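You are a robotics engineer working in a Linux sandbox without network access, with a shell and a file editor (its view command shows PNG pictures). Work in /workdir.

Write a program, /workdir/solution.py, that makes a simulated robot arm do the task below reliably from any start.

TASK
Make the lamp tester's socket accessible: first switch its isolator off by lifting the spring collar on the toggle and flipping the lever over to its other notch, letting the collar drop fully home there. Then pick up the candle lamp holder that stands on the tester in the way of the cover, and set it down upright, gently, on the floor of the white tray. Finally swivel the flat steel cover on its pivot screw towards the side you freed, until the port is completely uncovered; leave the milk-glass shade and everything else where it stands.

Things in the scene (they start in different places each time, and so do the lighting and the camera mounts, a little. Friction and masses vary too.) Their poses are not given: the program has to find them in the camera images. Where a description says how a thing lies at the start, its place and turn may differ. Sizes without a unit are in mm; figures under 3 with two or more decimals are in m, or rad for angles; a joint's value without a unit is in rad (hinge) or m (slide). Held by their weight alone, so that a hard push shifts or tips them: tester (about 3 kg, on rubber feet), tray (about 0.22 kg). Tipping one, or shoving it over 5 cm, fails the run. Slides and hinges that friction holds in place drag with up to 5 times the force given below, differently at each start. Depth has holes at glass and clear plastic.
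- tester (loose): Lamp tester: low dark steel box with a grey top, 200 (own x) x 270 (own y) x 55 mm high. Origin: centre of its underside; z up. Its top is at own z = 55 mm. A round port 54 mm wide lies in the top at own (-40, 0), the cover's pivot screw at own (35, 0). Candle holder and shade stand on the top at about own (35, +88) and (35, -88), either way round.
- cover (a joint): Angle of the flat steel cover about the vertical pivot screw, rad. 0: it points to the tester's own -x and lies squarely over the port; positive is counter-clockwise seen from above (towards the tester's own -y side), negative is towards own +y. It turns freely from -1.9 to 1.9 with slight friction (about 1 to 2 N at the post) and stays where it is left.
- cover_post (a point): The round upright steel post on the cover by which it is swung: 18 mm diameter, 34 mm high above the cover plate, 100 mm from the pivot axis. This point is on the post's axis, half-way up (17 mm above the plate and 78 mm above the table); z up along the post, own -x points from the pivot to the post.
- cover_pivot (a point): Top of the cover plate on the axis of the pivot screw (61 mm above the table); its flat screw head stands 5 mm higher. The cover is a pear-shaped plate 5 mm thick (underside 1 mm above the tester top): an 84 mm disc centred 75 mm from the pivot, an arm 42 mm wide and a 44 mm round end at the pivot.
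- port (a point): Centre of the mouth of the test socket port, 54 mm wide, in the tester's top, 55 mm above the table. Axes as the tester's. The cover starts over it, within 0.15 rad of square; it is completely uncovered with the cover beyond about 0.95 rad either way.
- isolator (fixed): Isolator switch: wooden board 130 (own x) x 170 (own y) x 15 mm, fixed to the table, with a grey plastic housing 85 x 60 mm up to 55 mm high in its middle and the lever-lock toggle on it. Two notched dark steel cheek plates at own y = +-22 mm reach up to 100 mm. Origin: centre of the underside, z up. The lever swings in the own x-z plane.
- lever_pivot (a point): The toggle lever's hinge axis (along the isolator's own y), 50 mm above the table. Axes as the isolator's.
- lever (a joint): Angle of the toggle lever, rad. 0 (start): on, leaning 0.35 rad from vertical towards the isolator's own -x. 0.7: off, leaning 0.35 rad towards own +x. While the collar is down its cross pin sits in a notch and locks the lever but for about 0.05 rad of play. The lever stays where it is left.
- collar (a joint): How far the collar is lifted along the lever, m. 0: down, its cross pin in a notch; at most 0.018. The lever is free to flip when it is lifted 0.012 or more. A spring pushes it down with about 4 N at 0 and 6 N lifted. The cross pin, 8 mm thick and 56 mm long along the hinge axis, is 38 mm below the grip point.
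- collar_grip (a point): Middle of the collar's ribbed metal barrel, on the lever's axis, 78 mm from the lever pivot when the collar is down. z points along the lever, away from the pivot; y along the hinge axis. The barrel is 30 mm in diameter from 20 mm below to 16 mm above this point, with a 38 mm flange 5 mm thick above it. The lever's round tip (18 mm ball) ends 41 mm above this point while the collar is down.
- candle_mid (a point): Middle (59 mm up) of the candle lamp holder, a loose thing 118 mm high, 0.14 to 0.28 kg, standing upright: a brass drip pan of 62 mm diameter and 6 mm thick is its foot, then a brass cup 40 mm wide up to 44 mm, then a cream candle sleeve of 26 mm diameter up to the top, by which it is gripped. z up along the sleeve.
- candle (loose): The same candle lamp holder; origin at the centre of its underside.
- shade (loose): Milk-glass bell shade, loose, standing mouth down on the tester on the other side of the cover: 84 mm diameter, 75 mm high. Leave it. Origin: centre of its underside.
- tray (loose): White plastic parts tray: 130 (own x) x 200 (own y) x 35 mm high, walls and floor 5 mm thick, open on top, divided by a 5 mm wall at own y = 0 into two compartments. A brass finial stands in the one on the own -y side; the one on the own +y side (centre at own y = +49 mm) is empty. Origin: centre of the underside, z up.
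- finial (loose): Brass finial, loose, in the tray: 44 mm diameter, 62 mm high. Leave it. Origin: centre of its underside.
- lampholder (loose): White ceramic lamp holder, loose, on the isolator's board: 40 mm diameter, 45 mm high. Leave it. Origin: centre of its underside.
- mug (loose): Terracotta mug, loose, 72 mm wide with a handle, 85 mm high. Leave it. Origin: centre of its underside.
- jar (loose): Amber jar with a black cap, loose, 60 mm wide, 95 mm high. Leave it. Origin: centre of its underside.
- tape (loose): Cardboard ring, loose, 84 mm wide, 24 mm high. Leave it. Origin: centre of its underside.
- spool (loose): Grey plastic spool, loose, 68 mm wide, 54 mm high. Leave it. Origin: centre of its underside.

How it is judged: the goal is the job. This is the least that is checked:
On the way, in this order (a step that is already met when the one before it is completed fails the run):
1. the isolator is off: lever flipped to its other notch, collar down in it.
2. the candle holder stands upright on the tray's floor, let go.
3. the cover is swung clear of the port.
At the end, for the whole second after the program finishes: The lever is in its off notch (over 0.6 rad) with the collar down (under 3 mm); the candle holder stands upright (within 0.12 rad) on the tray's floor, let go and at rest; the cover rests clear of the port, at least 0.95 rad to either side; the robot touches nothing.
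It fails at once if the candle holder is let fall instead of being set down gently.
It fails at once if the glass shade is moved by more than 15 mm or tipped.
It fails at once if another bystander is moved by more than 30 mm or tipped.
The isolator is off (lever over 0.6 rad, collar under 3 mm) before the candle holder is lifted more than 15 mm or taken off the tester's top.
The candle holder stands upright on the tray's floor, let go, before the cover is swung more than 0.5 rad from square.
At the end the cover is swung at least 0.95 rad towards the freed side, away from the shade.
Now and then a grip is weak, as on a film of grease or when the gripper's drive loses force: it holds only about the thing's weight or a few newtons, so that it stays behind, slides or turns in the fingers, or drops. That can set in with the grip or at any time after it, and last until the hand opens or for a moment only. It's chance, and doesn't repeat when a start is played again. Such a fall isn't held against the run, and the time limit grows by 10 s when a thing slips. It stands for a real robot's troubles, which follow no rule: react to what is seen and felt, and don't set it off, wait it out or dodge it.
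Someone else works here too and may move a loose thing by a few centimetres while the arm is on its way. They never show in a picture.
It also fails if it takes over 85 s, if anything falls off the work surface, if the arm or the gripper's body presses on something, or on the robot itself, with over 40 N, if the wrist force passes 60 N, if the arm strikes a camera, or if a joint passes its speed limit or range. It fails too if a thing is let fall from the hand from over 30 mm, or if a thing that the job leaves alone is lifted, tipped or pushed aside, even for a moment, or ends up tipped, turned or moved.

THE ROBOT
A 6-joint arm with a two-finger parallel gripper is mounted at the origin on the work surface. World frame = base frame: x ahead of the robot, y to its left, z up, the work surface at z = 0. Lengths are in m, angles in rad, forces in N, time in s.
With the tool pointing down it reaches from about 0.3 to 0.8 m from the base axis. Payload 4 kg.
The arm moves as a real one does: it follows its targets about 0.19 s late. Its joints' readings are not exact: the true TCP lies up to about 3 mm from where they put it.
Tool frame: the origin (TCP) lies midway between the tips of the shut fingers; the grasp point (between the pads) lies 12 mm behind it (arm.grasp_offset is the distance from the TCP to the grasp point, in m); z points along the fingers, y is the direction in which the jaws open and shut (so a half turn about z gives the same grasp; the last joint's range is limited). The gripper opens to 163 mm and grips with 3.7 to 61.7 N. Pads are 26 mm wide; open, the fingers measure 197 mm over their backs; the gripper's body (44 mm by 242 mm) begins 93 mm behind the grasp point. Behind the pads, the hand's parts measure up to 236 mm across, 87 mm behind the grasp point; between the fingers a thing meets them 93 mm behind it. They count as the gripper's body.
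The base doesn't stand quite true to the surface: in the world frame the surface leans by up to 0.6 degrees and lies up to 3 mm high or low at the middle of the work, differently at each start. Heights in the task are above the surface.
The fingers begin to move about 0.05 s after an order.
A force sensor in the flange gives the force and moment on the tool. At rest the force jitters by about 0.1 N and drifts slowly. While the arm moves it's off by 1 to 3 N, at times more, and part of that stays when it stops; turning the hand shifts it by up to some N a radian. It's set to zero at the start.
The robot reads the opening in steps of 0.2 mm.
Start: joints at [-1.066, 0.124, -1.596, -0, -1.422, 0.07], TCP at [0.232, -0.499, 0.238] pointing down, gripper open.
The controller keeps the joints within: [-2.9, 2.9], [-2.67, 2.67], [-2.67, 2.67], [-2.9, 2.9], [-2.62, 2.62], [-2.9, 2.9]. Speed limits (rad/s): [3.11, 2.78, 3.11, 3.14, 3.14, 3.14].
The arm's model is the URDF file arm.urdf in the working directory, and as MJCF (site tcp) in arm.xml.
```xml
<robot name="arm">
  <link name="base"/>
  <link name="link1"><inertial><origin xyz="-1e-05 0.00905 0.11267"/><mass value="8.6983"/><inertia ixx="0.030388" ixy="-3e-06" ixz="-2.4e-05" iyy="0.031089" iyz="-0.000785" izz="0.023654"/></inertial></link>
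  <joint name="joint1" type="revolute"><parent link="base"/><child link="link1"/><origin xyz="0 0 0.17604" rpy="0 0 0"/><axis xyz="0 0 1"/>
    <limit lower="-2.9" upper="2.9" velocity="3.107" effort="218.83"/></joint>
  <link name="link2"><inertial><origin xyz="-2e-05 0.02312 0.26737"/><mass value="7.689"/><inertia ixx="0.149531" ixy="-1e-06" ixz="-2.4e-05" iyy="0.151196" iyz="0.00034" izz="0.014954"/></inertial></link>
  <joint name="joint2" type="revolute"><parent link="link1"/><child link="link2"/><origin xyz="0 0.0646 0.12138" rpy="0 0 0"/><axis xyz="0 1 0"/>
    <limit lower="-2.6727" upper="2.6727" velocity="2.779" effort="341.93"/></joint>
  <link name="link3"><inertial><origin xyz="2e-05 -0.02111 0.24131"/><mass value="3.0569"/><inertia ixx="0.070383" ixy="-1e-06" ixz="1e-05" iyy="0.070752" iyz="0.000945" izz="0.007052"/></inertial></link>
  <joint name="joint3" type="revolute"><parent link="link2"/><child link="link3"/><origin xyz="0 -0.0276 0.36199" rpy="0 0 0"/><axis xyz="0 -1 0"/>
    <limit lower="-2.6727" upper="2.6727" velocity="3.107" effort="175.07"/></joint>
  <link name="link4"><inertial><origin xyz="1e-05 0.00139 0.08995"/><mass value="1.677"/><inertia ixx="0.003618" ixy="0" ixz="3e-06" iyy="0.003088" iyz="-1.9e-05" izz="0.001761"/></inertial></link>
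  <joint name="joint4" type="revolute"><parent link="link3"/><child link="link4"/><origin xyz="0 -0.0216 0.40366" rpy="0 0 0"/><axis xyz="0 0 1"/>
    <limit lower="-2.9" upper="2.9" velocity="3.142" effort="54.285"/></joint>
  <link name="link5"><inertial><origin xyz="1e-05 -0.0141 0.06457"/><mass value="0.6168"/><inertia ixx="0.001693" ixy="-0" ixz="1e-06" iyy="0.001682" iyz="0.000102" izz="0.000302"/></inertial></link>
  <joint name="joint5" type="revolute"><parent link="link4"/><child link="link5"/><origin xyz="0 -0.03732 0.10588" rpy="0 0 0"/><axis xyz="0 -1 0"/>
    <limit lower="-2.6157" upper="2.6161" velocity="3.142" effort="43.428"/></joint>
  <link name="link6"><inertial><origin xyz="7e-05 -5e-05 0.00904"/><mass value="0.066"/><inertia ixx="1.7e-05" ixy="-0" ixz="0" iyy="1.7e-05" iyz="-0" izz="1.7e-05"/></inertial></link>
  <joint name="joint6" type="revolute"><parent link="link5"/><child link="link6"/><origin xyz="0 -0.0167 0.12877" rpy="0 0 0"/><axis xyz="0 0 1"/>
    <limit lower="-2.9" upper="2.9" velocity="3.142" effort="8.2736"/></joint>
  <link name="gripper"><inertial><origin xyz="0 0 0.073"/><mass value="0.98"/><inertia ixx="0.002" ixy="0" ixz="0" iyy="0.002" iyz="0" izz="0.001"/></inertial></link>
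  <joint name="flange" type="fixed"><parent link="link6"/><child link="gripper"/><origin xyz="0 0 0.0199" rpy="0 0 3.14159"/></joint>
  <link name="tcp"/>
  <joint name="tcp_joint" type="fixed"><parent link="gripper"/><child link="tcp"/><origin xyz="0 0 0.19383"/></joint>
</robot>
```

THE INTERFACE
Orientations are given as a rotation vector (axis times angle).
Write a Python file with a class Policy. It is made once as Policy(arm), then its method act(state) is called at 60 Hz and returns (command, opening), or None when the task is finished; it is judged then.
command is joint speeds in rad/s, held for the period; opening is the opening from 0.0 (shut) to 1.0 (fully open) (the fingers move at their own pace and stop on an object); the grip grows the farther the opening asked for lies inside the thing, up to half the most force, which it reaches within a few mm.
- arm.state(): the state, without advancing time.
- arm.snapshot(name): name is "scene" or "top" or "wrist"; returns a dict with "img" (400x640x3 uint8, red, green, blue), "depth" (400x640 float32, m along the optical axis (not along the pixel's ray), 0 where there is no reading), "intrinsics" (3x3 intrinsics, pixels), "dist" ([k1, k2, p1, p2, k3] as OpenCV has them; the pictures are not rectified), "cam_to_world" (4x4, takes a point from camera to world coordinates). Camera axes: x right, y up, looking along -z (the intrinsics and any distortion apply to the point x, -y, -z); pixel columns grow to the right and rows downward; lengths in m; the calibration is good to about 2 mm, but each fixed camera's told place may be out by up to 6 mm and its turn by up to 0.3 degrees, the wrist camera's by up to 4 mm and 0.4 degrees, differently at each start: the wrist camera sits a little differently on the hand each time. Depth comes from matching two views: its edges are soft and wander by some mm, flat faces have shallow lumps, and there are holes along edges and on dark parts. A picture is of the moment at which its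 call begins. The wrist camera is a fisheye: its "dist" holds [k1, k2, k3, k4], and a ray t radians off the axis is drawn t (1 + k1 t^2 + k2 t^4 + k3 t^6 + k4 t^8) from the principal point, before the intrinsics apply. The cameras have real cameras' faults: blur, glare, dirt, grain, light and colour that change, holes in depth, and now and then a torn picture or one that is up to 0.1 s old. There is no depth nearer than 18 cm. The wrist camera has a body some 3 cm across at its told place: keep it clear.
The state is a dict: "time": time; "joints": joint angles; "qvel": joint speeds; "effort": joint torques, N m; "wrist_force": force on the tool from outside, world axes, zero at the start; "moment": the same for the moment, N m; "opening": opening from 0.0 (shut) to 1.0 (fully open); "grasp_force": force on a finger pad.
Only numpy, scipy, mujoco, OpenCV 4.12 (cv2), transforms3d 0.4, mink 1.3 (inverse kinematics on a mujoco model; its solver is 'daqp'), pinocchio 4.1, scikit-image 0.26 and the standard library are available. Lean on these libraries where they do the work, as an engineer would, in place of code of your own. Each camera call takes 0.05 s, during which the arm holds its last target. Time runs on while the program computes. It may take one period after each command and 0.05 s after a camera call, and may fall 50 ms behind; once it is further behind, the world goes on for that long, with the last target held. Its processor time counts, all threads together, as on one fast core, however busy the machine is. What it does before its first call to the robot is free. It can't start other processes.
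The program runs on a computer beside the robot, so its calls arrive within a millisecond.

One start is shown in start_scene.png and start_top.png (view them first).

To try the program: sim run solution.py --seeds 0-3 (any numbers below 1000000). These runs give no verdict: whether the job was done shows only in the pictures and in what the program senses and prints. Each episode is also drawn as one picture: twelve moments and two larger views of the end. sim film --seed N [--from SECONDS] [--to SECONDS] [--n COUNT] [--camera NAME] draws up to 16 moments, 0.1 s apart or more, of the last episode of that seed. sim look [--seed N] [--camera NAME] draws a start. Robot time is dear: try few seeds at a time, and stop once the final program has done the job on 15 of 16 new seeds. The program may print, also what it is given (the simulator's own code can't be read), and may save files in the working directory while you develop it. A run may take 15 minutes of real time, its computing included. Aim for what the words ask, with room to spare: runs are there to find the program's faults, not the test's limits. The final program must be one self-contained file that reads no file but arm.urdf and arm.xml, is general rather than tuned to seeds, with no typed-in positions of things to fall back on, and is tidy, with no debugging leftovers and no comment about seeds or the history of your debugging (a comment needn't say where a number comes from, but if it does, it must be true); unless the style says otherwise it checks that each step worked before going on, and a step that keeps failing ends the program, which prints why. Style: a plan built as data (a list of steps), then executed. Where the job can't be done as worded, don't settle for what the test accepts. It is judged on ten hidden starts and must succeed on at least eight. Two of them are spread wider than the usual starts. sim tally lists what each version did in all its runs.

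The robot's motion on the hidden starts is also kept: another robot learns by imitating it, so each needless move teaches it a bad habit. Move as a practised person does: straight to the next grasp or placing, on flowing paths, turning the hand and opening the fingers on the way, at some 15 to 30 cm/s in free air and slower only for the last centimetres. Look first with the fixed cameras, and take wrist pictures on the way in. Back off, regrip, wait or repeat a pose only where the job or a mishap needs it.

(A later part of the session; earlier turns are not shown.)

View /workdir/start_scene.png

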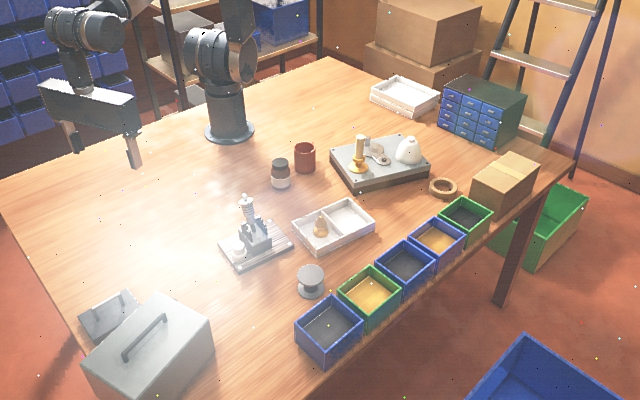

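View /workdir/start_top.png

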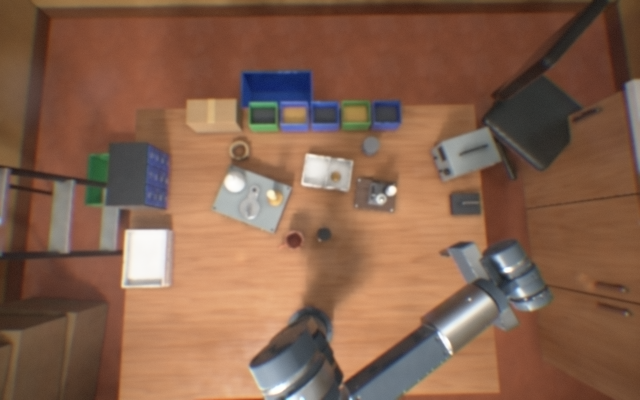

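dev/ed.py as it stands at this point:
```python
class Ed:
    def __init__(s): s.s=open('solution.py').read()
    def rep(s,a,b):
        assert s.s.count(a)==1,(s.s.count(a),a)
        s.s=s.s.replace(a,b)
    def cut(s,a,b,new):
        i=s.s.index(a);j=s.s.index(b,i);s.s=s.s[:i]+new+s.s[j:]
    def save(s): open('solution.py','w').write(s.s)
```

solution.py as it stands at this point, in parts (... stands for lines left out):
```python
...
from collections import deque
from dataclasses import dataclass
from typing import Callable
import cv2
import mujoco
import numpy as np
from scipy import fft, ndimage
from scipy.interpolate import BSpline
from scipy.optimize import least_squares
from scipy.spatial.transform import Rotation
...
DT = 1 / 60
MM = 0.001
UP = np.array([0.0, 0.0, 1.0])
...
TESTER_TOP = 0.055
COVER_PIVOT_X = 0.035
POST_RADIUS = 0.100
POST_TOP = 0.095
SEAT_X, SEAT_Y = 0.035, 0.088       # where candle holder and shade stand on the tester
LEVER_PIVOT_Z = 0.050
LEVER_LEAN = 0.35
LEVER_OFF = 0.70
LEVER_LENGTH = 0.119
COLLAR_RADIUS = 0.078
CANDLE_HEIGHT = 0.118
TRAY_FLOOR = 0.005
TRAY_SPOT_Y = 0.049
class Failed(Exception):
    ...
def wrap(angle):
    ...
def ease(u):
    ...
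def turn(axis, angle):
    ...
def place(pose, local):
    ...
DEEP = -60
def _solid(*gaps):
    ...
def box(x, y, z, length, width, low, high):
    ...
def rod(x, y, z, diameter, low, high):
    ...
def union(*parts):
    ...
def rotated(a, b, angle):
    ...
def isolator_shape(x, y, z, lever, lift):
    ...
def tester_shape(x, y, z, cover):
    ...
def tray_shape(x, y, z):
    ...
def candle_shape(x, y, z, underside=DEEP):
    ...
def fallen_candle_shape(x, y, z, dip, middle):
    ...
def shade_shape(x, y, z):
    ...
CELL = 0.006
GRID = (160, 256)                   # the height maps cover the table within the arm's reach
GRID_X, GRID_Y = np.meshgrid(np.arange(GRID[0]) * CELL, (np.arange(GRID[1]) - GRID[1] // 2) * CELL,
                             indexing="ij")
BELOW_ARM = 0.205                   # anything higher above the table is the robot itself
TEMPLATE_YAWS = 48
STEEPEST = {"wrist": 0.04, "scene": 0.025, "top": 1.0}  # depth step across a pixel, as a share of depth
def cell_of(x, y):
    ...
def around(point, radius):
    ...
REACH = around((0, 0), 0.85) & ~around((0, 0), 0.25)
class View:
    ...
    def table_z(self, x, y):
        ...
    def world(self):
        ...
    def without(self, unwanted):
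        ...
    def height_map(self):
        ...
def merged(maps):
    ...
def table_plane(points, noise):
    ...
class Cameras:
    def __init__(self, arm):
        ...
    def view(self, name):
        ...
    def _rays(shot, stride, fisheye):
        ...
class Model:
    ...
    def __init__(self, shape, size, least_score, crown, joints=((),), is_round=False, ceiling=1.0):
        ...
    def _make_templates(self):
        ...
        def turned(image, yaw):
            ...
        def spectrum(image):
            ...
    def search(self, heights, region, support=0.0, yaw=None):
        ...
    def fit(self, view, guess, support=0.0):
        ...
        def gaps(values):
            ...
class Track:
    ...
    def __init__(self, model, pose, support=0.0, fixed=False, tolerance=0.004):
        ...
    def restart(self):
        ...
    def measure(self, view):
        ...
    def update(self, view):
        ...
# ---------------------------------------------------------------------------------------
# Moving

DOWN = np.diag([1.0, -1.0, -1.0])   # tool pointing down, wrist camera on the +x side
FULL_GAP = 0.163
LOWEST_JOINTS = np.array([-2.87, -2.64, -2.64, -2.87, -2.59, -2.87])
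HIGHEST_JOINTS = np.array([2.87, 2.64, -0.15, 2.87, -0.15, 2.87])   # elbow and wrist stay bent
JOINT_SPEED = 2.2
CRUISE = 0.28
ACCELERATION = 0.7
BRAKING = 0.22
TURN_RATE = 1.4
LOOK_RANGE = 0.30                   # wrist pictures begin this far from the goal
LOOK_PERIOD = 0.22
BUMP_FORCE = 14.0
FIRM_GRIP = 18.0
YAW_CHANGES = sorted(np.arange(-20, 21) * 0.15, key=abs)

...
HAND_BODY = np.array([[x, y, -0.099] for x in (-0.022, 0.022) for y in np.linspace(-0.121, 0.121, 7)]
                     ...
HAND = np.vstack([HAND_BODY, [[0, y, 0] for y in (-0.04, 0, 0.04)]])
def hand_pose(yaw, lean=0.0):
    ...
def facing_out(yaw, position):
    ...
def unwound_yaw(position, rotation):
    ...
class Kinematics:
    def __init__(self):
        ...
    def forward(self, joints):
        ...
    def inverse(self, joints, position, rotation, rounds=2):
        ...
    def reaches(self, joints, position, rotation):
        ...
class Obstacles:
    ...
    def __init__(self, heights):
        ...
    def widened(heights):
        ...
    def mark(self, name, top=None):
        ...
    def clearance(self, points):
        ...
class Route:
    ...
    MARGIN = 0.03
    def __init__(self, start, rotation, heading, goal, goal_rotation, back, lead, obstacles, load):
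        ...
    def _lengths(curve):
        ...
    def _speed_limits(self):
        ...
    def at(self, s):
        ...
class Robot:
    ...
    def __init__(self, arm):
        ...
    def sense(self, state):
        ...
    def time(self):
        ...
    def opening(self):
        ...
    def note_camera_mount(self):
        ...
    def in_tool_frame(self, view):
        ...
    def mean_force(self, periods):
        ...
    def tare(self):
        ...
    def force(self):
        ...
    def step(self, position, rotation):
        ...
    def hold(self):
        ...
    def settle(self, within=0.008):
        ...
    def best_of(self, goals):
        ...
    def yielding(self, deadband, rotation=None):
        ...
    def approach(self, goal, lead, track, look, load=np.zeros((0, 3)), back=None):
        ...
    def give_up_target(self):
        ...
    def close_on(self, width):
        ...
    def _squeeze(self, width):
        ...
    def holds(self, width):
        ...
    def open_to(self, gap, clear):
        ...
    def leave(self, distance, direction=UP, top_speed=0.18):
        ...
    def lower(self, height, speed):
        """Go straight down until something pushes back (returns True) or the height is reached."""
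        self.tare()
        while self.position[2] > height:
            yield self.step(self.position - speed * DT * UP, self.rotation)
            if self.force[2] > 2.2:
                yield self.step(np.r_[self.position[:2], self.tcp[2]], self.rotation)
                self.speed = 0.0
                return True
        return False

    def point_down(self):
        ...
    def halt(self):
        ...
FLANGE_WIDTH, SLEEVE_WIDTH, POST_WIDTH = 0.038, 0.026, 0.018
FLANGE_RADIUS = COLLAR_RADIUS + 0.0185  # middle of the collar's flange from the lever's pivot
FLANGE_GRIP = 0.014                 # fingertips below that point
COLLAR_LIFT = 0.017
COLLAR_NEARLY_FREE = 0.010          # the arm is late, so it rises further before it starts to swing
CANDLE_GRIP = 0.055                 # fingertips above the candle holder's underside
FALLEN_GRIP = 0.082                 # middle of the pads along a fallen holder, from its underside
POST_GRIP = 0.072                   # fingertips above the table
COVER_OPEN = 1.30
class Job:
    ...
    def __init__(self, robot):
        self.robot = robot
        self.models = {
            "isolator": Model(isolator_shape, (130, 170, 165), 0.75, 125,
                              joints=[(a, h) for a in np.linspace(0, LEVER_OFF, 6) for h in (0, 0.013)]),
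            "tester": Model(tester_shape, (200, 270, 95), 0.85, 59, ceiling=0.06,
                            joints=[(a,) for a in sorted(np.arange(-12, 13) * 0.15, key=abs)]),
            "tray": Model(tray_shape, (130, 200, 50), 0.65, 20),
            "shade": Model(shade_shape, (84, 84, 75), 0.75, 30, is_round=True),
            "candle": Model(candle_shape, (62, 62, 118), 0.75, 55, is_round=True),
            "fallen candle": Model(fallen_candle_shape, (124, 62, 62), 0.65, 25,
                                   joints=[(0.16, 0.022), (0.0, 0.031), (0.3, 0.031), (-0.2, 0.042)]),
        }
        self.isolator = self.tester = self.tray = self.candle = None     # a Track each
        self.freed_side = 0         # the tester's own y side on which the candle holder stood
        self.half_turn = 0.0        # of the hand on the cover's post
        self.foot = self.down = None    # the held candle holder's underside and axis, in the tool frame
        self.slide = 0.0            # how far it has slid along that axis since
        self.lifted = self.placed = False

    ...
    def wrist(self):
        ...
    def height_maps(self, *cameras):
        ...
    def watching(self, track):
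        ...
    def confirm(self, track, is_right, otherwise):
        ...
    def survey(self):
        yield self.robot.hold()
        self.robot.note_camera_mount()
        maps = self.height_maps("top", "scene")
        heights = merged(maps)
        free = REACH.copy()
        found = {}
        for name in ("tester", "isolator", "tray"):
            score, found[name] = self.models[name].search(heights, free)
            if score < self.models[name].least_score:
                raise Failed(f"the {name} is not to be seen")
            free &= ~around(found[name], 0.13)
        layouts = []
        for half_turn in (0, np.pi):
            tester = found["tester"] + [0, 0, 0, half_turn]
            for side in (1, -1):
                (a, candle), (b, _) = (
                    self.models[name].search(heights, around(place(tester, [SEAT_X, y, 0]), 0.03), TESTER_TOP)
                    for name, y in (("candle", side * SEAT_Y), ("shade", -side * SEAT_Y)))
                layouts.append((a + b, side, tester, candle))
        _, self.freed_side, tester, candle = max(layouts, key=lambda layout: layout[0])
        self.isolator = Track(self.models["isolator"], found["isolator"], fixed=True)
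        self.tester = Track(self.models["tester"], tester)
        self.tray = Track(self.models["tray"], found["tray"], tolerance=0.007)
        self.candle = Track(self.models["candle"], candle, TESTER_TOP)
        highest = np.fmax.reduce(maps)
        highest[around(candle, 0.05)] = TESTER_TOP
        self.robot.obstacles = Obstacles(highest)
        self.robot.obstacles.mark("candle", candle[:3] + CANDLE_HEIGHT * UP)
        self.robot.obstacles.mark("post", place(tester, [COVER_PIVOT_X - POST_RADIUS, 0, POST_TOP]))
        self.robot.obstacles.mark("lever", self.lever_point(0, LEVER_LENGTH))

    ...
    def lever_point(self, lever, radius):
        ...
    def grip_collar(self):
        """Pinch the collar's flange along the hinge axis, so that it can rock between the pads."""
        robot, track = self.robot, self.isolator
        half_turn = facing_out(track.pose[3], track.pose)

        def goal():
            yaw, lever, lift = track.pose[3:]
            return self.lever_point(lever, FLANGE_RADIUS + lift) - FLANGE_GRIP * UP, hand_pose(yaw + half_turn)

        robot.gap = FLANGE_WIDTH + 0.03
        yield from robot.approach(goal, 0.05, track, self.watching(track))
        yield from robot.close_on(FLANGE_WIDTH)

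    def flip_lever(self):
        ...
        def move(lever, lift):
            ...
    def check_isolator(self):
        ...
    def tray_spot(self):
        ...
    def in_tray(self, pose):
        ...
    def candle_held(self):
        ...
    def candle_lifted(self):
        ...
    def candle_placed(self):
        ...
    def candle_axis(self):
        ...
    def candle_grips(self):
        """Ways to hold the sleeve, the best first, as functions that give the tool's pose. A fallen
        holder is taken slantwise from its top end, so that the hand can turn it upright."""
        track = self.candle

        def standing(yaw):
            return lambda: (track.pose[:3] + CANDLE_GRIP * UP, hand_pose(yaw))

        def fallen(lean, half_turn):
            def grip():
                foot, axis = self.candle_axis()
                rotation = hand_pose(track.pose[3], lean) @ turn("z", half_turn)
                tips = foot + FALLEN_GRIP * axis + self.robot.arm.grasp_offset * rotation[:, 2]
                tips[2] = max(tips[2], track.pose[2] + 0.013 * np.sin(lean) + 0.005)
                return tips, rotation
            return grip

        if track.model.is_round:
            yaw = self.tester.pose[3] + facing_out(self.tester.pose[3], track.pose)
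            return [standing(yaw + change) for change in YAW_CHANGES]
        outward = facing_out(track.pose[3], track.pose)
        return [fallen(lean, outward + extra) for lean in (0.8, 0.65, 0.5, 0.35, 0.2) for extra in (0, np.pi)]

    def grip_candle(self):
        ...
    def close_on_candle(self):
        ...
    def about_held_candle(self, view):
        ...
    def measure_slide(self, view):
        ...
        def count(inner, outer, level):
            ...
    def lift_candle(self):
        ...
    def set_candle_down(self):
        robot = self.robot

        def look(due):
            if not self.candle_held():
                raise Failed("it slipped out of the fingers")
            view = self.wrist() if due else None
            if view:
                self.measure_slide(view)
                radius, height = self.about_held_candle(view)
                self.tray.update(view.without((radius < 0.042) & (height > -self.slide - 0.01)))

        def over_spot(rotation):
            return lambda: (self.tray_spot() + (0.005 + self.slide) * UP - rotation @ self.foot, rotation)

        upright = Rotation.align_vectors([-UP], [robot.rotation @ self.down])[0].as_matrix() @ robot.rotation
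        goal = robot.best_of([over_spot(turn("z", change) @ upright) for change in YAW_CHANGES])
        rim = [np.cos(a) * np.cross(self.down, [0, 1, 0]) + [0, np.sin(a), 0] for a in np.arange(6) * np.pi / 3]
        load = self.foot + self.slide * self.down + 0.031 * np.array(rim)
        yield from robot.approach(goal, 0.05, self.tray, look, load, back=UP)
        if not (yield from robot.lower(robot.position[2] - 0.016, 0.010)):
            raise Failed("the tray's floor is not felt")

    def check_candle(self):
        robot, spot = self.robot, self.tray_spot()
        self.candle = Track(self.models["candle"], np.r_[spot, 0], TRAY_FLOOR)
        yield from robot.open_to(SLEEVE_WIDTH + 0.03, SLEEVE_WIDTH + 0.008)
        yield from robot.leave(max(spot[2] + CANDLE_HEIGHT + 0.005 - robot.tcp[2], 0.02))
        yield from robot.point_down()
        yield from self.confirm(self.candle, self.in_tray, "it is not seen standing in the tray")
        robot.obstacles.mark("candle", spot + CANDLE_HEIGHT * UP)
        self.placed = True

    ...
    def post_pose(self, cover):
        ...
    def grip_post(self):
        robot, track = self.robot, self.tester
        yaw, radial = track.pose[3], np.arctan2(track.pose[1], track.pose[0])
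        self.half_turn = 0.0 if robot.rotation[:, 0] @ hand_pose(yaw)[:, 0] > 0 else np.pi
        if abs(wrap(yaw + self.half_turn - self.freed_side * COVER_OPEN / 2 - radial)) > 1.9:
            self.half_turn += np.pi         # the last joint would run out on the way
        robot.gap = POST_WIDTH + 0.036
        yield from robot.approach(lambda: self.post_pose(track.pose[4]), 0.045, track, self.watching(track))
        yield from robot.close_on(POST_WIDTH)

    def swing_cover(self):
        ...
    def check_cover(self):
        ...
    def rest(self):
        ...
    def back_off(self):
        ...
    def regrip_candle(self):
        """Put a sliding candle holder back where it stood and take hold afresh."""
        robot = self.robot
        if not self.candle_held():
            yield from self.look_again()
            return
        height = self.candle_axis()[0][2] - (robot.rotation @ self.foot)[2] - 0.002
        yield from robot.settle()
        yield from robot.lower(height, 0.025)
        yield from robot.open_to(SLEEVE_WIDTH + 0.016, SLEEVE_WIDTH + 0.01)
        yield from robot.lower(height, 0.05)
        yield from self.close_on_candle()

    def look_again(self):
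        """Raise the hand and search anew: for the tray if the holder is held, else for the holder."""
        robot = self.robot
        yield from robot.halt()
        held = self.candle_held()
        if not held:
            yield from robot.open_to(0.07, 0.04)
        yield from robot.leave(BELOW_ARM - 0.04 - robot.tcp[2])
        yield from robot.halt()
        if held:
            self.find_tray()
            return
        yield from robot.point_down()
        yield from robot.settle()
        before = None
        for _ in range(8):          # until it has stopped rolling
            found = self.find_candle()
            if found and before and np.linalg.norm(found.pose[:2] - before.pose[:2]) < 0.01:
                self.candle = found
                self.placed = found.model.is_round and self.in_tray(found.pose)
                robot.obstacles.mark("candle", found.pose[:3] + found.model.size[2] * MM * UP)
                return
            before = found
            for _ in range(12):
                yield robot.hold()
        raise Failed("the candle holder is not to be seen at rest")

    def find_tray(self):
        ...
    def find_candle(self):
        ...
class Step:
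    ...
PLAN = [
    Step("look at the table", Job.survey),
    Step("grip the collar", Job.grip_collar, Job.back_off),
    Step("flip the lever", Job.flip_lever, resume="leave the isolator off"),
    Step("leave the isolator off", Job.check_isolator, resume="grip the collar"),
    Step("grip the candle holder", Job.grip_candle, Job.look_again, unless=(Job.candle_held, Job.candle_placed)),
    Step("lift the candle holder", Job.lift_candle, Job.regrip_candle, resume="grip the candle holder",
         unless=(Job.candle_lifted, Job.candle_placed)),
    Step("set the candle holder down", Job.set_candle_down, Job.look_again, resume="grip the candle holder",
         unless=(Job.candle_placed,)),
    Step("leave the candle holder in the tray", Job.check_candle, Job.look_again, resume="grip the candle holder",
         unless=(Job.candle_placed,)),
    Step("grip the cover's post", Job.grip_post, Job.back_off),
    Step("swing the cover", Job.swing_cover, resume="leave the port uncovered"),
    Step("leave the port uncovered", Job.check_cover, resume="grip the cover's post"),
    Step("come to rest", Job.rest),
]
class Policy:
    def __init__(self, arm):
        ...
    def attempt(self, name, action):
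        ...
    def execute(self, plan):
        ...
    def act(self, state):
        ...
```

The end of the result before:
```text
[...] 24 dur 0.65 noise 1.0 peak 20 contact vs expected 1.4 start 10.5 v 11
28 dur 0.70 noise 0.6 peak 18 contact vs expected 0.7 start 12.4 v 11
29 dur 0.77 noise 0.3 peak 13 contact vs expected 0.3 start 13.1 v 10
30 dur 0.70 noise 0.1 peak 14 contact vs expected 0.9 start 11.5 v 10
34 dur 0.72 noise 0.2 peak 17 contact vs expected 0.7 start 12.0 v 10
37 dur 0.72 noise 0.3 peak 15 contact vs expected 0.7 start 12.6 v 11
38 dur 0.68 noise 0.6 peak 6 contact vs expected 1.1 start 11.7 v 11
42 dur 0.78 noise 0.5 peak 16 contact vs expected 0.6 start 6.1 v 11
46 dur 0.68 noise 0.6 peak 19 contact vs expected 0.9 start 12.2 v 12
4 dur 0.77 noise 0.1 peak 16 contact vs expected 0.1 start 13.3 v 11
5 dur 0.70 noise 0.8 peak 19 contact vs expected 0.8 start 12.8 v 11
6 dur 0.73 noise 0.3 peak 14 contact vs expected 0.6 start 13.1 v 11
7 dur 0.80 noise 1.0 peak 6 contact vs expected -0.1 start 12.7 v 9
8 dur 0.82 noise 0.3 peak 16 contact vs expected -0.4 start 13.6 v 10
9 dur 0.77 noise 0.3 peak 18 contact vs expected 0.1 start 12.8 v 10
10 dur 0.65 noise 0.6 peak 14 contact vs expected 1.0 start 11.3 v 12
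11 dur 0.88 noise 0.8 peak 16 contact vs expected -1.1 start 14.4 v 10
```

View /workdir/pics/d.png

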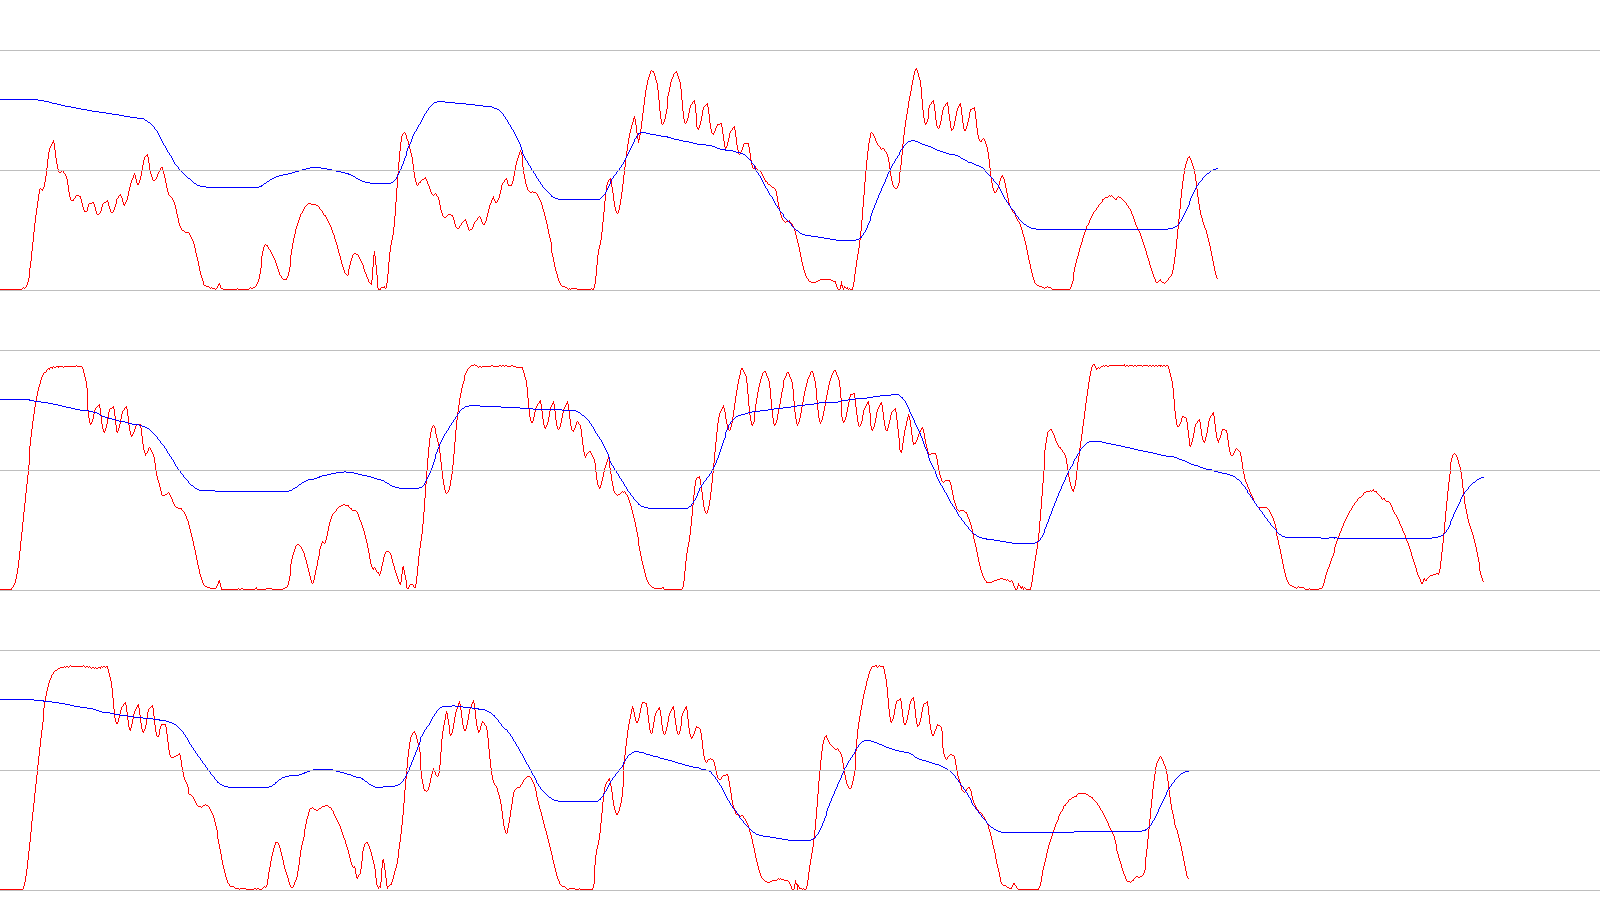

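```bash
cd /workdir; cat > dev/e9.py <<'E'
from ed import *
e=Ed()
e.rep("TURN_RATE = 1.4","TURN_RATE = 1.8")
e.rep("JOINT_SPEED = 2.2","JOINT_SPEED = 2.4")
e.rep("self.force[2] > 2.2","self.force[2] > 2.5")
e.rep("(0.005 + self.slide) * UP","(0.004 + self.slide) * UP")
e.rep('''        if not (yield from robot.lower(robot.position[2] - 0.016, 0.010)):
            raise Failed("the tray's floor is not felt")
''','''        if not (yield from robot.lower(robot.position[2] - 0.015, 0.008)):
            before = self.slide         # in a weak grip the floor pushes it back up unfelt
            self.measure_slide(self.wrist())
            if self.slide > before - 0.004:
                raise Failed("the tray's floor is not felt")
''')
e.rep('''        half_turn = facing_out(track.pose[3], track.pose)

''','''        yaws = (unwound_yaw(robot.position, robot.rotation), self.tester.pose[3] + self.half_turn)
        radial = np.arctan2(track.pose[1], track.pose[0])
        half_turn = min((h for h in (0, np.pi) if abs(wrap(track.pose[3] + h - radial)) < 2.2),
                        key=lambda h: sum(abs(wrap(track.pose[3] + h - yaw)) for yaw in yaws))

''')
e.cut("        yaw, radial = track.pose[3], np.arctan2","        robot.gap = POST_WIDTH","")
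e.rep('''        self.isolator = Track(''','''        self.half_turn = facing_out(tester[3], tester)
        mid_swing = tester[3] + self.half_turn - self.freed_side * COVER_OPEN / 2
        if abs(wrap(mid_swing - np.arctan2(tester[1], tester[0]))) > 1.9:
            self.half_turn += np.pi         # or the last joint would run out while swinging the cover
        self.isolator = Track(''')
e.rep("yaw = self.tester.pose[3] + facing_out(self.tester.pose[3], track.pose)","yaw = self.tester.pose[3] + self.half_turn")
e.rep("# of the hand on the cover's post","# of the hand against the tester, 0 or pi")
e.cut("        held = self.candle_held()\n","        yield from robot.point_down()\n        yield from robot.settle()",'''        if not self.candle_held():
            yield from robot.open_to(0.07, 0.04)
        yield from robot.leave(BELOW_ARM - 0.04 - robot.tcp[2])
        yield from robot.halt()
        if self.candle_held():
            self.find_tray()
            return
        robot.gap = 0.07
''')
e.save()
E
python dev/e9.py; sed -n '/^    def open_to/,$p' solution.py; awk 'length>120' solution.py
```

```bash
cd /workdir; sim run solution.py --seeds 100-107 > dev/f1.txt; grep -v "done: [^c]\|drawn\|printed" dev/f1.txt
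```

```text
    def open_to(self, gap, clear):
        """Open the fingers, and go on as soon as they are `clear` apart."""
        self.gap = gap
        for _ in range(60):
            yield self.hold()
            if self.opening > clear:
                return

    def leave(self, distance, direction=UP, top_speed=0.18):
        """Move off until the arm has covered the distance; it is still moving at the end."""
        start = self.tcp
        for _ in range(180):
            if (self.tcp - start) @ direction > distance:
                return
            speed = min(self.speed + ACCELERATION * DT, top_speed)
            yield self.step(self.position + speed * DT * direction, self.rotation)

    def lower(self, height, speed):
        """Go straight down until something pushes back (returns True) or the height is reached."""
        self.tare()
        while self.position[2] > height:
            yield self.step(self.position - speed * DT * UP, self.rotation)
            if self.force[2] > 2.5:
                yield self.step(np.r_[self.position[:2], self.tcp[2]], self.rotation)
                self.speed = 0.0
                return True
        return False

    def point_down(self):
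        """Bring a slanted hand upright, high enough to look down on things."""
        if self.rotation[2, 2] < -0.99:
            return
        yield from self.halt()
        start, rotation = self.position, self.rotation
        above = np.r_[start[:2], max(start[2], BELOW_ARM + 0.01)]
        radial = np.arctan2(start[1], start[0])
        _, upright = self.best_of([lambda yaw=radial + change: (above, hand_pose(yaw)) for change in YAW_CHANGES])()
        turning = Rotation.from_matrix(upright @ rotation.T).as_rotvec()
        duration = 0.5 + np.linalg.norm(turning) / TURN_RATE
        for t in np.arange(0, duration + DT, DT):
            u = ease(t / duration)
            yield self.step(start + u * (above - start), Rotation.from_rotvec(u * turning).as_matrix() @ rotation)
        yield from self.settle(within=0.03)

    def halt(self):
        while self.speed > 0.001:
            speed = max(self.speed - ACCELERATION * DT, 0)
            yield self.step(self.position + speed * DT * self.heading, self.rotation)


# ---------------------------------------------------------------------------------------
# The job

FLANGE_WIDTH, SLEEVE_WIDTH, POST_WIDTH = 0.038, 0.026, 0.018
FLANGE_RADIUS = COLLAR_RADIUS + 0.0185  # middle of the collar's flange from the lever's pivot
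FLANGE_GRIP = 0.014                 # fingertips below that point
COLLAR_LIFT = 0.017
COLLAR_NEARLY_FREE = 0.010          # the arm is late, so it rises further before it starts to swing
CANDLE_GRIP = 0.055                 # fingertips above the candle holder's underside
FALLEN_GRIP = 0.082                 # middle of the pads along a fallen holder, from its underside
POST_GRIP = 0.072                   # fingertips above the table
COVER_OPEN = 1.30


class Job:
    """What is known of the scene, and the steps of the plan."""

    def __init__(self, robot):
        self.robot = robot
        self.models = {
            "isolator": Model(isolator_shape, (130, 170, 165), 0.75, 125,
                              joints=[(a, h) for a in np.linspace(0, LEVER_OFF, 6) for h in (0, 0.013)]),
            "tester": Model(tester_shape, (200, 270, 95), 0.85, 59, ceiling=0.06,
                            joints=[(a,) for a in sorted(np.arange(-12, 13) * 0.15, key=abs)]),
            "tray": Model(tray_shape, (130, 200, 50), 0.65, 20),
            "shade": Model(shade_shape, (84, 84, 75), 0.75, 30, is_round=True),
            "candle": Model(candle_shape, (62, 62, 118), 0.75, 55, is_round=True),
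            "fallen candle": Model(fallen_candle_shape, (124, 62, 62), 0.65, 25,
                                   joints=[(0.16, 0.022), (0.0, 0.031), (0.3, 0.031), (-0.2, 0.042)]),
        }
        self.isolator = self.tester = self.tray = self.candle = None     # a Track each
        self.freed_side = 0         # the tester's own y side on which the candle holder stood
        self.half_turn = 0.0        # of the hand against the tester, 0 or pi
        self.foot = self.down = None    # the held candle holder's underside and axis, in the tool frame
        self.slide = 0.0            # how far it has slid along that axis since
        self.lifted = self.placed = False

    # Looking

    def wrist(self):
        return self.robot.cameras.view("wrist")

    def height_maps(self, *cameras):
        views = [self.robot.cameras.view(name) for name in cameras]
        if not any(views):
            raise Failed("the cameras do not show the table")
        return [view.height_map() for view in views if view]

    def watching(self, track):
        return lambda due: track.update(self.wrist()) if due else None

    def confirm(self, track, is_right, otherwise):
        """Check a result with the wrist camera while leaving; a doubtful picture is retaken."""
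        for _ in range(3):
            seen = track.measure(self.wrist())
            if seen is not None:
                track.pose[4:] = seen[4:]
                if is_right(seen):
                    return
            yield from self.robot.halt()
            yield self.robot.hold()
        raise Failed(otherwise)

    def survey(self):
        yield self.robot.hold()
        self.robot.note_camera_mount()
        maps = self.height_maps("top", "scene")
        heights = merged(maps)
        free = REACH.copy()
        found = {}
        for name in ("tester", "isolator", "tray"):
            score, found[name] = self.models[name].search(heights, free)
            if score < self.models[name].least_score:
                raise Failed(f"the {name} is not to be seen")
            free &= ~around(found[name], 0.13)
        layouts = []
        for half_turn in (0, np.pi):
            tester = found["tester"] + [0, 0, 0, half_turn]
            for side in (1, -1):
                (a, candle), (b, _) = (
                    self.models[name].search(heights, around(place(tester, [SEAT_X, y, 0]), 0.03), TESTER_TOP)
                    for name, y in (("candle", side * SEAT_Y), ("shade", -side * SEAT_Y)))
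                layouts.append((a + b, side, tester, candle))
        _, self.freed_side, tester, candle = max(layouts, key=lambda layout: layout[0])
        self.half_turn = facing_out(tester[3], tester)
        mid_swing = tester[3] + self.half_turn - self.freed_side * COVER_OPEN / 2
        if abs(wrap(mid_swing - np.arctan2(tester[1], tester[0]))) > 1.9:
            self.half_turn += np.pi         # or the last joint would run out while swinging the cover
        self.isolator = Track(self.models["isolator"], found["isolator"], fixed=True)
        self.tester = Track(self.models["tester"], tester)
        self.tray = Track(self.models["tray"], found["tray"], tolerance=0.007)
        self.candle = Track(self.models["candle"], candle, TESTER_TOP)
        highest = np.fmax.reduce(maps)
        highest[around(candle, 0.05)] = TESTER_TOP
        self.robot.obstacles = Obstacles(highest)
        self.robot.obstacles.mark("candle", candle[:3] + CANDLE_HEIGHT * UP)
        self.robot.obstacles.mark("post", place(tester, [COVER_PIVOT_X - POST_RADIUS, 0, POST_TOP]))
        self.robot.obstacles.mark("lever", self.lever_point(0, LEVER_LENGTH))

    # The isolator

    def lever_point(self, lever, radius):
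        lean = lever - LEVER_LEAN
        return place(self.isolator.pose, [radius * np.sin(lean), 0, LEVER_PIVOT_Z + radius * np.cos(lean)])

    def grip_collar(self):
        """Pinch the collar's flange along the hinge axis, so that it can rock between the pads."""
        robot, track = self.robot, self.isolator
        yaws = (unwound_yaw(robot.position, robot.rotation), self.tester.pose[3] + self.half_turn)
        radial = np.arctan2(track.pose[1], track.pose[0])
        half_turn = min((h for h in (0, np.pi) if abs(wrap(track.pose[3] + h - radial)) < 2.2),
                        key=lambda h: sum(abs(wrap(track.pose[3] + h - yaw)) for yaw in yaws))

        def goal():
            yaw, lever, lift = track.pose[3:]
            return self.lever_point(lever, FLANGE_RADIUS + lift) - FLANGE_GRIP * UP, hand_pose(yaw + half_turn)

        robot.gap = FLANGE_WIDTH + 0.03
        yield from robot.approach(goal, 0.05, track, self.watching(track))
        yield from robot.close_on(FLANGE_WIDTH)

    def flip_lever(self):
        """Lift the collar, swing the lever over once it is free, and lower the collar, in one movement."""
        robot = self.robot
        yaw, first, first_lift = self.isolator.pose[3:]
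        start, rotation = robot.tcp, robot.rotation
        offset = start - self.lever_point(first, FLANGE_RADIUS + first_lift)

        def move(lever, lift):
            frame = hand_pose(yaw, lever - LEVER_LEAN)
            offset[:] += robot.yielding([10.0, 4.0, 11.0], frame)
            if not robot.holds(FLANGE_WIDTH):
                robot.give_up_target()
                raise Failed("the collar slipped out of the fingers")
            if abs(robot.force @ frame[:, 0]) > 22 or np.linalg.norm(robot.force) > 32:
                robot.give_up_target()
                raise Failed("the lever does not give")
            return robot.step(self.lever_point(lever, FLANGE_RADIUS + lift) + offset, rotation)

        along = -hand_pose(yaw, first - LEVER_LEAN)[:, 2]
        for t in np.arange(0, 1.2, DT):
            yield move(first, first_lift + (COLLAR_LIFT - first_lift) * ease(t / 0.45))
            if t > 0.45 and first_lift + (robot.tcp - start) @ along > COLLAR_NEARLY_FREE:
                break
        swing_time, lower_time = 0.4 + abs(LEVER_OFF - first), 0.5
        for t in np.arange(0, 0.9 * swing_time + lower_time + 0.15, DT):
            yield move(first + (LEVER_OFF - first) * ease(t / swing_time),
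                       COLLAR_LIFT * (1 - ease((t - 0.9 * swing_time) / lower_time)))

    def check_isolator(self):
        yield from self.robot.open_to(FLANGE_WIDTH + 0.03, FLANGE_WIDTH + 0.006)
        yield from self.robot.leave(0.04)
        yield from self.confirm(self.isolator, lambda fit: fit[4] > 0.62 and fit[5] < 0.003,
                                "the lever is not home in its off notch")
        self.robot.obstacles.mark("lever", self.lever_point(LEVER_OFF, LEVER_LENGTH))

    # The candle holder

    def tray_spot(self):
        return place(self.tray.pose, [0, TRAY_SPOT_Y, TRAY_FLOOR])

    def in_tray(self, pose):
        x, y = rotated(*(pose[:2] - self.tray_spot()[:2]), self.tray.pose[3])
        return abs(x) < 0.033 and abs(y) < 0.02

    def candle_held(self):
        return self.robot.holds(SLEEVE_WIDTH)

    def candle_lifted(self):
        return self.lifted

    def candle_placed(self):
        return self.placed

    def candle_axis(self):
        """Where the candle holder's underside is, and the direction from there to its top."""
        pose = self.candle.pose
        if self.candle.model.is_round:
            return pose[:3], UP
        yaw, dip, middle = pose[3:]
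        axis = turn("z", yaw) @ turn("y", dip)[:, 0]
        return pose[:3] + middle * UP - CANDLE_HEIGHT / 2 * axis, axis

    def candle_grips(self):
        """Ways to hold the sleeve, the best first, as functions that give the tool's pose. A fallen
        holder is taken slantwise from its top end, so that the hand can turn it upright."""
        track = self.candle

        def standing(yaw):
            return lambda: (track.pose[:3] + CANDLE_GRIP * UP, hand_pose(yaw))

        def fallen(lean, half_turn):
            def grip():
                foot, axis = self.candle_axis()
                rotation = hand_pose(track.pose[3], lean) @ turn("z", half_turn)
                tips = foot + FALLEN_GRIP * axis + self.robot.arm.grasp_offset * rotation[:, 2]
                tips[2] = max(tips[2], track.pose[2] + 0.013 * np.sin(lean) + 0.005)
                return tips, rotation
            return grip

        if track.model.is_round:
            yaw = self.tester.pose[3] + self.half_turn
            return [standing(yaw + change) for change in YAW_CHANGES]
        outward = facing_out(track.pose[3], track.pose)
        return [fallen(lean, outward + extra) for lean in (0.8, 0.65, 0.5, 0.35, 0.2) for extra in (0, np.pi)]

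    def grip_candle(self):
        robot = self.robot
        grip = robot.best_of(self.candle_grips())
        robot.gap = SLEEVE_WIDTH + 0.04
        yield from robot.approach(grip, 0.08, self.candle, self.watching(self.candle))
        yield from self.close_on_candle()

    def close_on_candle(self):
        robot = self.robot
        yield from robot.close_on(SLEEVE_WIDTH)
        foot, axis = self.candle_axis()
        self.foot = (foot - robot.tcp) @ robot.tcp_rotation * [1, 0, 1]     # the jaws have centred it
        self.down = -axis @ robot.tcp_rotation * [1, 0, 1]
        self.slide, self.lifted = 0.0, False
        robot.obstacles.mark("candle")

    def about_held_candle(self, view):
        """Each point's distance from the held holder's axis, and height above its underside as gripped."""
        points = self.robot.in_tool_frame(view) - self.foot
        height = -points @ self.down
        return np.linalg.norm(points + height[:, None] * self.down, axis=1), height

    def measure_slide(self, view):
        """See how far the holder has slid out of the fingers. It is where the tops of both cup
        and foot show, nearest the hand: whatever lies beneath the holder may mimic them."""
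        if view is None:
            return
        radius, height = self.about_held_candle(view)
        slides = np.arange(-8, 66) * MM

        def count(inner, outer, level):
            ring = height[(radius > inner) & (radius < outer) & (abs(height) < 0.08)]
            return (abs(ring + slides[:, None] - level) < 0.002).sum(axis=1)

        cup, foot = count(0.012, 0.022, 0.044), count(0.020, 0.031, 0.006)
        both = np.flatnonzero((cup > 25) & (foot > 40))
        if len(both):
            self.slide = slides[both[both < both[0] + 6]].mean()

    def lift_candle(self):
        """Lift straight up, and see that the holder comes along before moving sideways."""
        yield from self.robot.leave(0.012, top_speed=0.11)
        for _ in range(2):
            self.measure_slide(self.wrist())
            if self.candle_held() and self.slide < 0.008:
                self.lifted = True
                return
            yield self.robot.hold()
        raise Failed("it slides in the fingers")

    def set_candle_down(self):
        robot = self.robot

        def look(due):
            if not self.candle_held():
                raise Failed("it slipped out of the fingers")
            view = self.wrist() if due else None
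            if view:
                self.measure_slide(view)
                radius, height = self.about_held_candle(view)
                self.tray.update(view.without((radius < 0.042) & (height > -self.slide - 0.01)))

        def over_spot(rotation):
            return lambda: (self.tray_spot() + (0.004 + self.slide) * UP - rotation @ self.foot, rotation)

        upright = Rotation.align_vectors([-UP], [robot.rotation @ self.down])[0].as_matrix() @ robot.rotation
        goal = robot.best_of([over_spot(turn("z", change) @ upright) for change in YAW_CHANGES])
        rim = [np.cos(a) * np.cross(self.down, [0, 1, 0]) + [0, np.sin(a), 0] for a in np.arange(6) * np.pi / 3]
        load = self.foot + self.slide * self.down + 0.031 * np.array(rim)
        yield from robot.approach(goal, 0.05, self.tray, look, load, back=UP)
        if not (yield from robot.lower(robot.position[2] - 0.015, 0.008)):
            before = self.slide         # in a weak grip the floor pushes it back up unfelt
            self.measure_slide(self.wrist())
            if self.slide > before - 0.004:
                raise Failed("the tray's floor is not felt")

    def check_candle(self):
        robot, spot = self.robot, self.tray_spot()
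        self.candle = Track(self.models["candle"], np.r_[spot, 0], TRAY_FLOOR)
        yield from robot.open_to(SLEEVE_WIDTH + 0.03, SLEEVE_WIDTH + 0.008)
        yield from robot.leave(max(spot[2] + CANDLE_HEIGHT + 0.005 - robot.tcp[2], 0.02))
        yield from robot.point_down()
        yield from self.confirm(self.candle, self.in_tray, "it is not seen standing in the tray")
        robot.obstacles.mark("candle", spot + CANDLE_HEIGHT * UP)
        self.placed = True

    # The cover

    def post_pose(self, cover):
        """Tool pose that holds the post, the jaws along its path."""
        pose = self.tester.pose
        post = [COVER_PIVOT_X - POST_RADIUS * np.cos(cover), -POST_RADIUS * np.sin(cover), POST_GRIP]
        return place(pose, post), hand_pose(pose[3] + cover + self.half_turn)

    def grip_post(self):
        robot, track = self.robot, self.tester
        robot.gap = POST_WIDTH + 0.036
        yield from robot.approach(lambda: self.post_pose(track.pose[4]), 0.045, track, self.watching(track))
        yield from robot.close_on(POST_WIDTH)

    def swing_cover(self):
        robot = self.robot
        first, last = self.tester.pose[4], -self.freed_side * COVER_OPEN
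        offset = robot.tcp - self.post_pose(first)[0]
        duration = 0.4 + 0.9 * abs(last - first)
        for t in np.arange(0, duration + 0.15, DT):
            position, rotation = self.post_pose(first + (last - first) * ease(t / duration))
            offset += robot.yielding([6.0, 18.0, 5.0])
            yield robot.step(position + offset, rotation)
            if robot.opening < POST_WIDTH / 2:
                raise Failed("the post slipped out of the fingers")
            if np.linalg.norm(robot.force) > 28:
                robot.give_up_target()
                raise Failed("the cover does not give")

    def check_cover(self):
        yield from self.robot.open_to(POST_WIDTH + 0.03, POST_WIDTH + 0.008)
        yield from self.robot.leave(0.035, top_speed=0.15)
        yield from self.confirm(self.tester, lambda fit: -self.freed_side * fit[4] > 1.1,
                                "the port is not uncovered")

    def rest(self):
        yield from self.robot.halt()
        yield from self.robot.settle(within=0.015)

    # After a mishap

    def back_off(self):
        robot = self.robot
        if robot.gap < robot.opening + MM:
            yield from robot.open_to(max(robot.opening + 0.025, 0.05), max(robot.opening + 0.01, 0.035))
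        yield from robot.leave(0.03, -robot.rotation[:, 2], top_speed=0.12)
        yield from robot.halt()

    def regrip_candle(self):
        """Put a sliding candle holder back where it stood and take hold afresh."""
        robot = self.robot
        if not self.candle_held():
            yield from self.look_again()
            return
        height = self.candle_axis()[0][2] - (robot.rotation @ self.foot)[2] - 0.002
        yield from robot.settle()
        yield from robot.lower(height, 0.025)
        yield from robot.open_to(SLEEVE_WIDTH + 0.016, SLEEVE_WIDTH + 0.01)
        yield from robot.lower(height, 0.05)
        yield from self.close_on_candle()

    def look_again(self):
        """Raise the hand and search anew: for the tray if the holder is held, else for the holder."""
        robot = self.robot
        yield from robot.halt()
        if not self.candle_held():
            yield from robot.open_to(0.07, 0.04)
        yield from robot.leave(BELOW_ARM - 0.04 - robot.tcp[2])
        yield from robot.halt()
        if self.candle_held():
            self.find_tray()
            return
        robot.gap = 0.07
        yield from robot.point_down()
        yield from robot.settle()
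        before = None
        for _ in range(8):          # until it has stopped rolling
            found = self.find_candle()
            if found and before and np.linalg.norm(found.pose[:2] - before.pose[:2]) < 0.01:
                self.candle = found
                self.placed = found.model.is_round and self.in_tray(found.pose)
                robot.obstacles.mark("candle", found.pose[:3] + found.model.size[2] * MM * UP)
                return
            before = found
            for _ in range(12):
                yield robot.hold()
        raise Failed("the candle holder is not to be seen at rest")

    def find_tray(self):
        model = self.models["tray"]
        free = REACH & ~around(self.tester.pose, 0.13) & ~around(self.isolator.pose, 0.13)
        score, pose = model.search(merged(self.height_maps("top", "scene")), free)
        if score < model.least_score:
            raise Failed("the tray is not to be seen")
        self.tray = Track(model, pose, tolerance=0.007)

    def find_candle(self):
        """A track of the holder, standing or fallen, among what is new near the hand; or None."""
        heights, before = merged(self.height_maps("wrist", "top", "scene")), self.robot.obstacles.heights
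        ground = np.zeros(GRID, np.float32)
        for track, height in ((self.tray, TRAY_FLOOR), (self.tester, TESTER_TOP)):
            x, y = rotated(GRID_X - track.pose[0], GRID_Y - track.pose[1], track.pose[3])
            ground[(abs(x) < track.model.size[0] / 2 * MM) & (abs(y) < track.model.size[1] / 2 * MM)] = height
        new = heights > ndimage.maximum_filter(before, 5) + 0.012
        region = ndimage.binary_dilation(ndimage.binary_opening(new, np.ones((2, 2))), iterations=5)
        region &= REACH & around(self.robot.tcp, 0.45)
        if not region.any():
            return None
        others = ndimage.binary_dilation(before > ground + 0.012, iterations=2) & ~new
        above = np.where(others, np.nan, heights - ground)
        score, pose, model = max(((*model.search(above, region), model)
                                  for model in (self.models["candle"], self.models["fallen candle"])),
                                 key=lambda match: match[0])
        if score < 0.7:
            return None
        pose[2] = ground[cell_of(*pose[:2])]
        return Track(model, pose, pose[2])


@dataclass
class Step:
    name: str
    action: Callable
    recover: Callable = None        # what to do after a failure,
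    resume: str = None              # and the step to go on from
    unless: tuple = ()              # tests, any of which makes the step needless
    tries: int = 4


PLAN = [
    Step("look at the table", Job.survey),
    Step("grip the collar", Job.grip_collar, Job.back_off),
    Step("flip the lever", Job.flip_lever, resume="leave the isolator off"),
    Step("leave the isolator off", Job.check_isolator, resume="grip the collar"),
    Step("grip the candle holder", Job.grip_candle, Job.look_again, unless=(Job.candle_held, Job.candle_placed)),
    Step("lift the candle holder", Job.lift_candle, Job.regrip_candle, resume="grip the candle holder",
         unless=(Job.candle_lifted, Job.candle_placed)),
    Step("set the candle holder down", Job.set_candle_down, Job.look_again, resume="grip the candle holder",
         unless=(Job.candle_placed,)),
    Step("leave the candle holder in the tray", Job.check_candle, Job.look_again, resume="grip the candle holder",
         unless=(Job.candle_placed,)),
    Step("grip the cover's post", Job.grip_post, Job.back_off),
    Step("swing the cover", Job.swing_cover, resume="leave the port uncovered"),
    Step("leave the port uncovered", Job.check_cover, resume="grip the cover's post"),
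    Step("come to rest", Job.rest),
]


class Policy:
    def __init__(self, arm):
        self.robot = Robot(arm)
        self.job = Job(self.robot)
        self.motion = self.execute(PLAN)

    def attempt(self, name, action):
        """Run an action; returns why it failed, or None."""
        try:
            yield from action(self.job)
        except Failed as reason:
            print(f"{self.robot.time:5.1f} s  could not {name}: {reason}")
            return reason
        print(f"{self.robot.time:5.1f} s  done: {name}")
        return None

    def execute(self, plan):
        names = [step.name for step in plan]
        failures = dict.fromkeys(names, 0)
        index = 0
        while index < len(plan):
            step = plan[index]
            index += 1
            if any(test(self.job) for test in step.unless):
                continue
            reason = yield from self.attempt(step.name, step.action)
            if reason is None:
                continue
            failures[step.name] += 1
            if failures[step.name] >= step.tries:
                print(f"Giving up: could not {step.name} in {step.tries} tries ({reason}).")
                yield from self.robot.halt()
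                return
            if step.recover:
                yield from self.attempt("recover", step.recover)
            index = names.index(step.resume or step.name)

    def act(self, state):
        self.robot.sense(state)
        speeds = next(self.motion, None)
        return None if speeds is None else (speeds, self.robot.gap / FULL_GAP)
```

```text
seed 100: ran (23.22 s, 0.14 s of it while the program computed)
  peaks (forces smoothed over 0.04 s; joint_speed as a share of its limit): {'wrist_N': 18.34, 'joint_speed': 0.45}
     21.9 s  done: come to rest
seed 101: ran (26.47 s, 0.07 s of it while the program computed)
  peaks (forces smoothed over 0.04 s; joint_speed as a share of its limit): {'wrist_N': 15.04, 'joint_speed': 0.42}
     25.2 s  done: come to rest
seed 102: ran (21.13 s, 0.07 s of it while the program computed)
  peaks (forces smoothed over 0.04 s; joint_speed as a share of its limit): {'wrist_N': 17.36, 'joint_speed': 0.44}
     19.8 s  done: come to rest
seed 103: ran (23.42 s, 0.2 s of it while the program computed)
  peaks (forces smoothed over 0.04 s; joint_speed as a share of its limit): {'wrist_N': 19.77, 'joint_speed': 0.57}
     22.1 s  done: come to rest
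seed 104: ran (23.3 s)
  peaks (forces smoothed over 0.04 s; joint_speed as a share of its limit): {'wrist_N': 18.17, 'joint_speed': 0.41}
     22.0 s  done: come to rest
seed 105: ran (23.16 s, 0.11 s of it while the program computed)
  peaks (forces smoothed over 0.04 s; joint_speed as a share of its limit): {'wrist_N': 19.0, 'joint_speed': 0.43}
     21.9 s  done: come to rest
seed 106: ran (26.39 s, 0.41 s of it while the program computed)
  peaks (forces smoothed over 0.04 s; joint_speed as a share of its limit): {'wrist_N': 18.31, 'joint_speed': 0.45}
     12.9 s  could not lift the candle holder: it slides in the fingers
     25.1 s  done: come to rest
seed 107: ran (25.86 s, 0.12 s of it while the program computed)
  peaks (forces smoothed over 0.04 s; joint_speed as a share of its limit): {'wrist_N': 18.15, 'joint_speed': 0.36}
     24.6 s  done: come to rest
8 run
```

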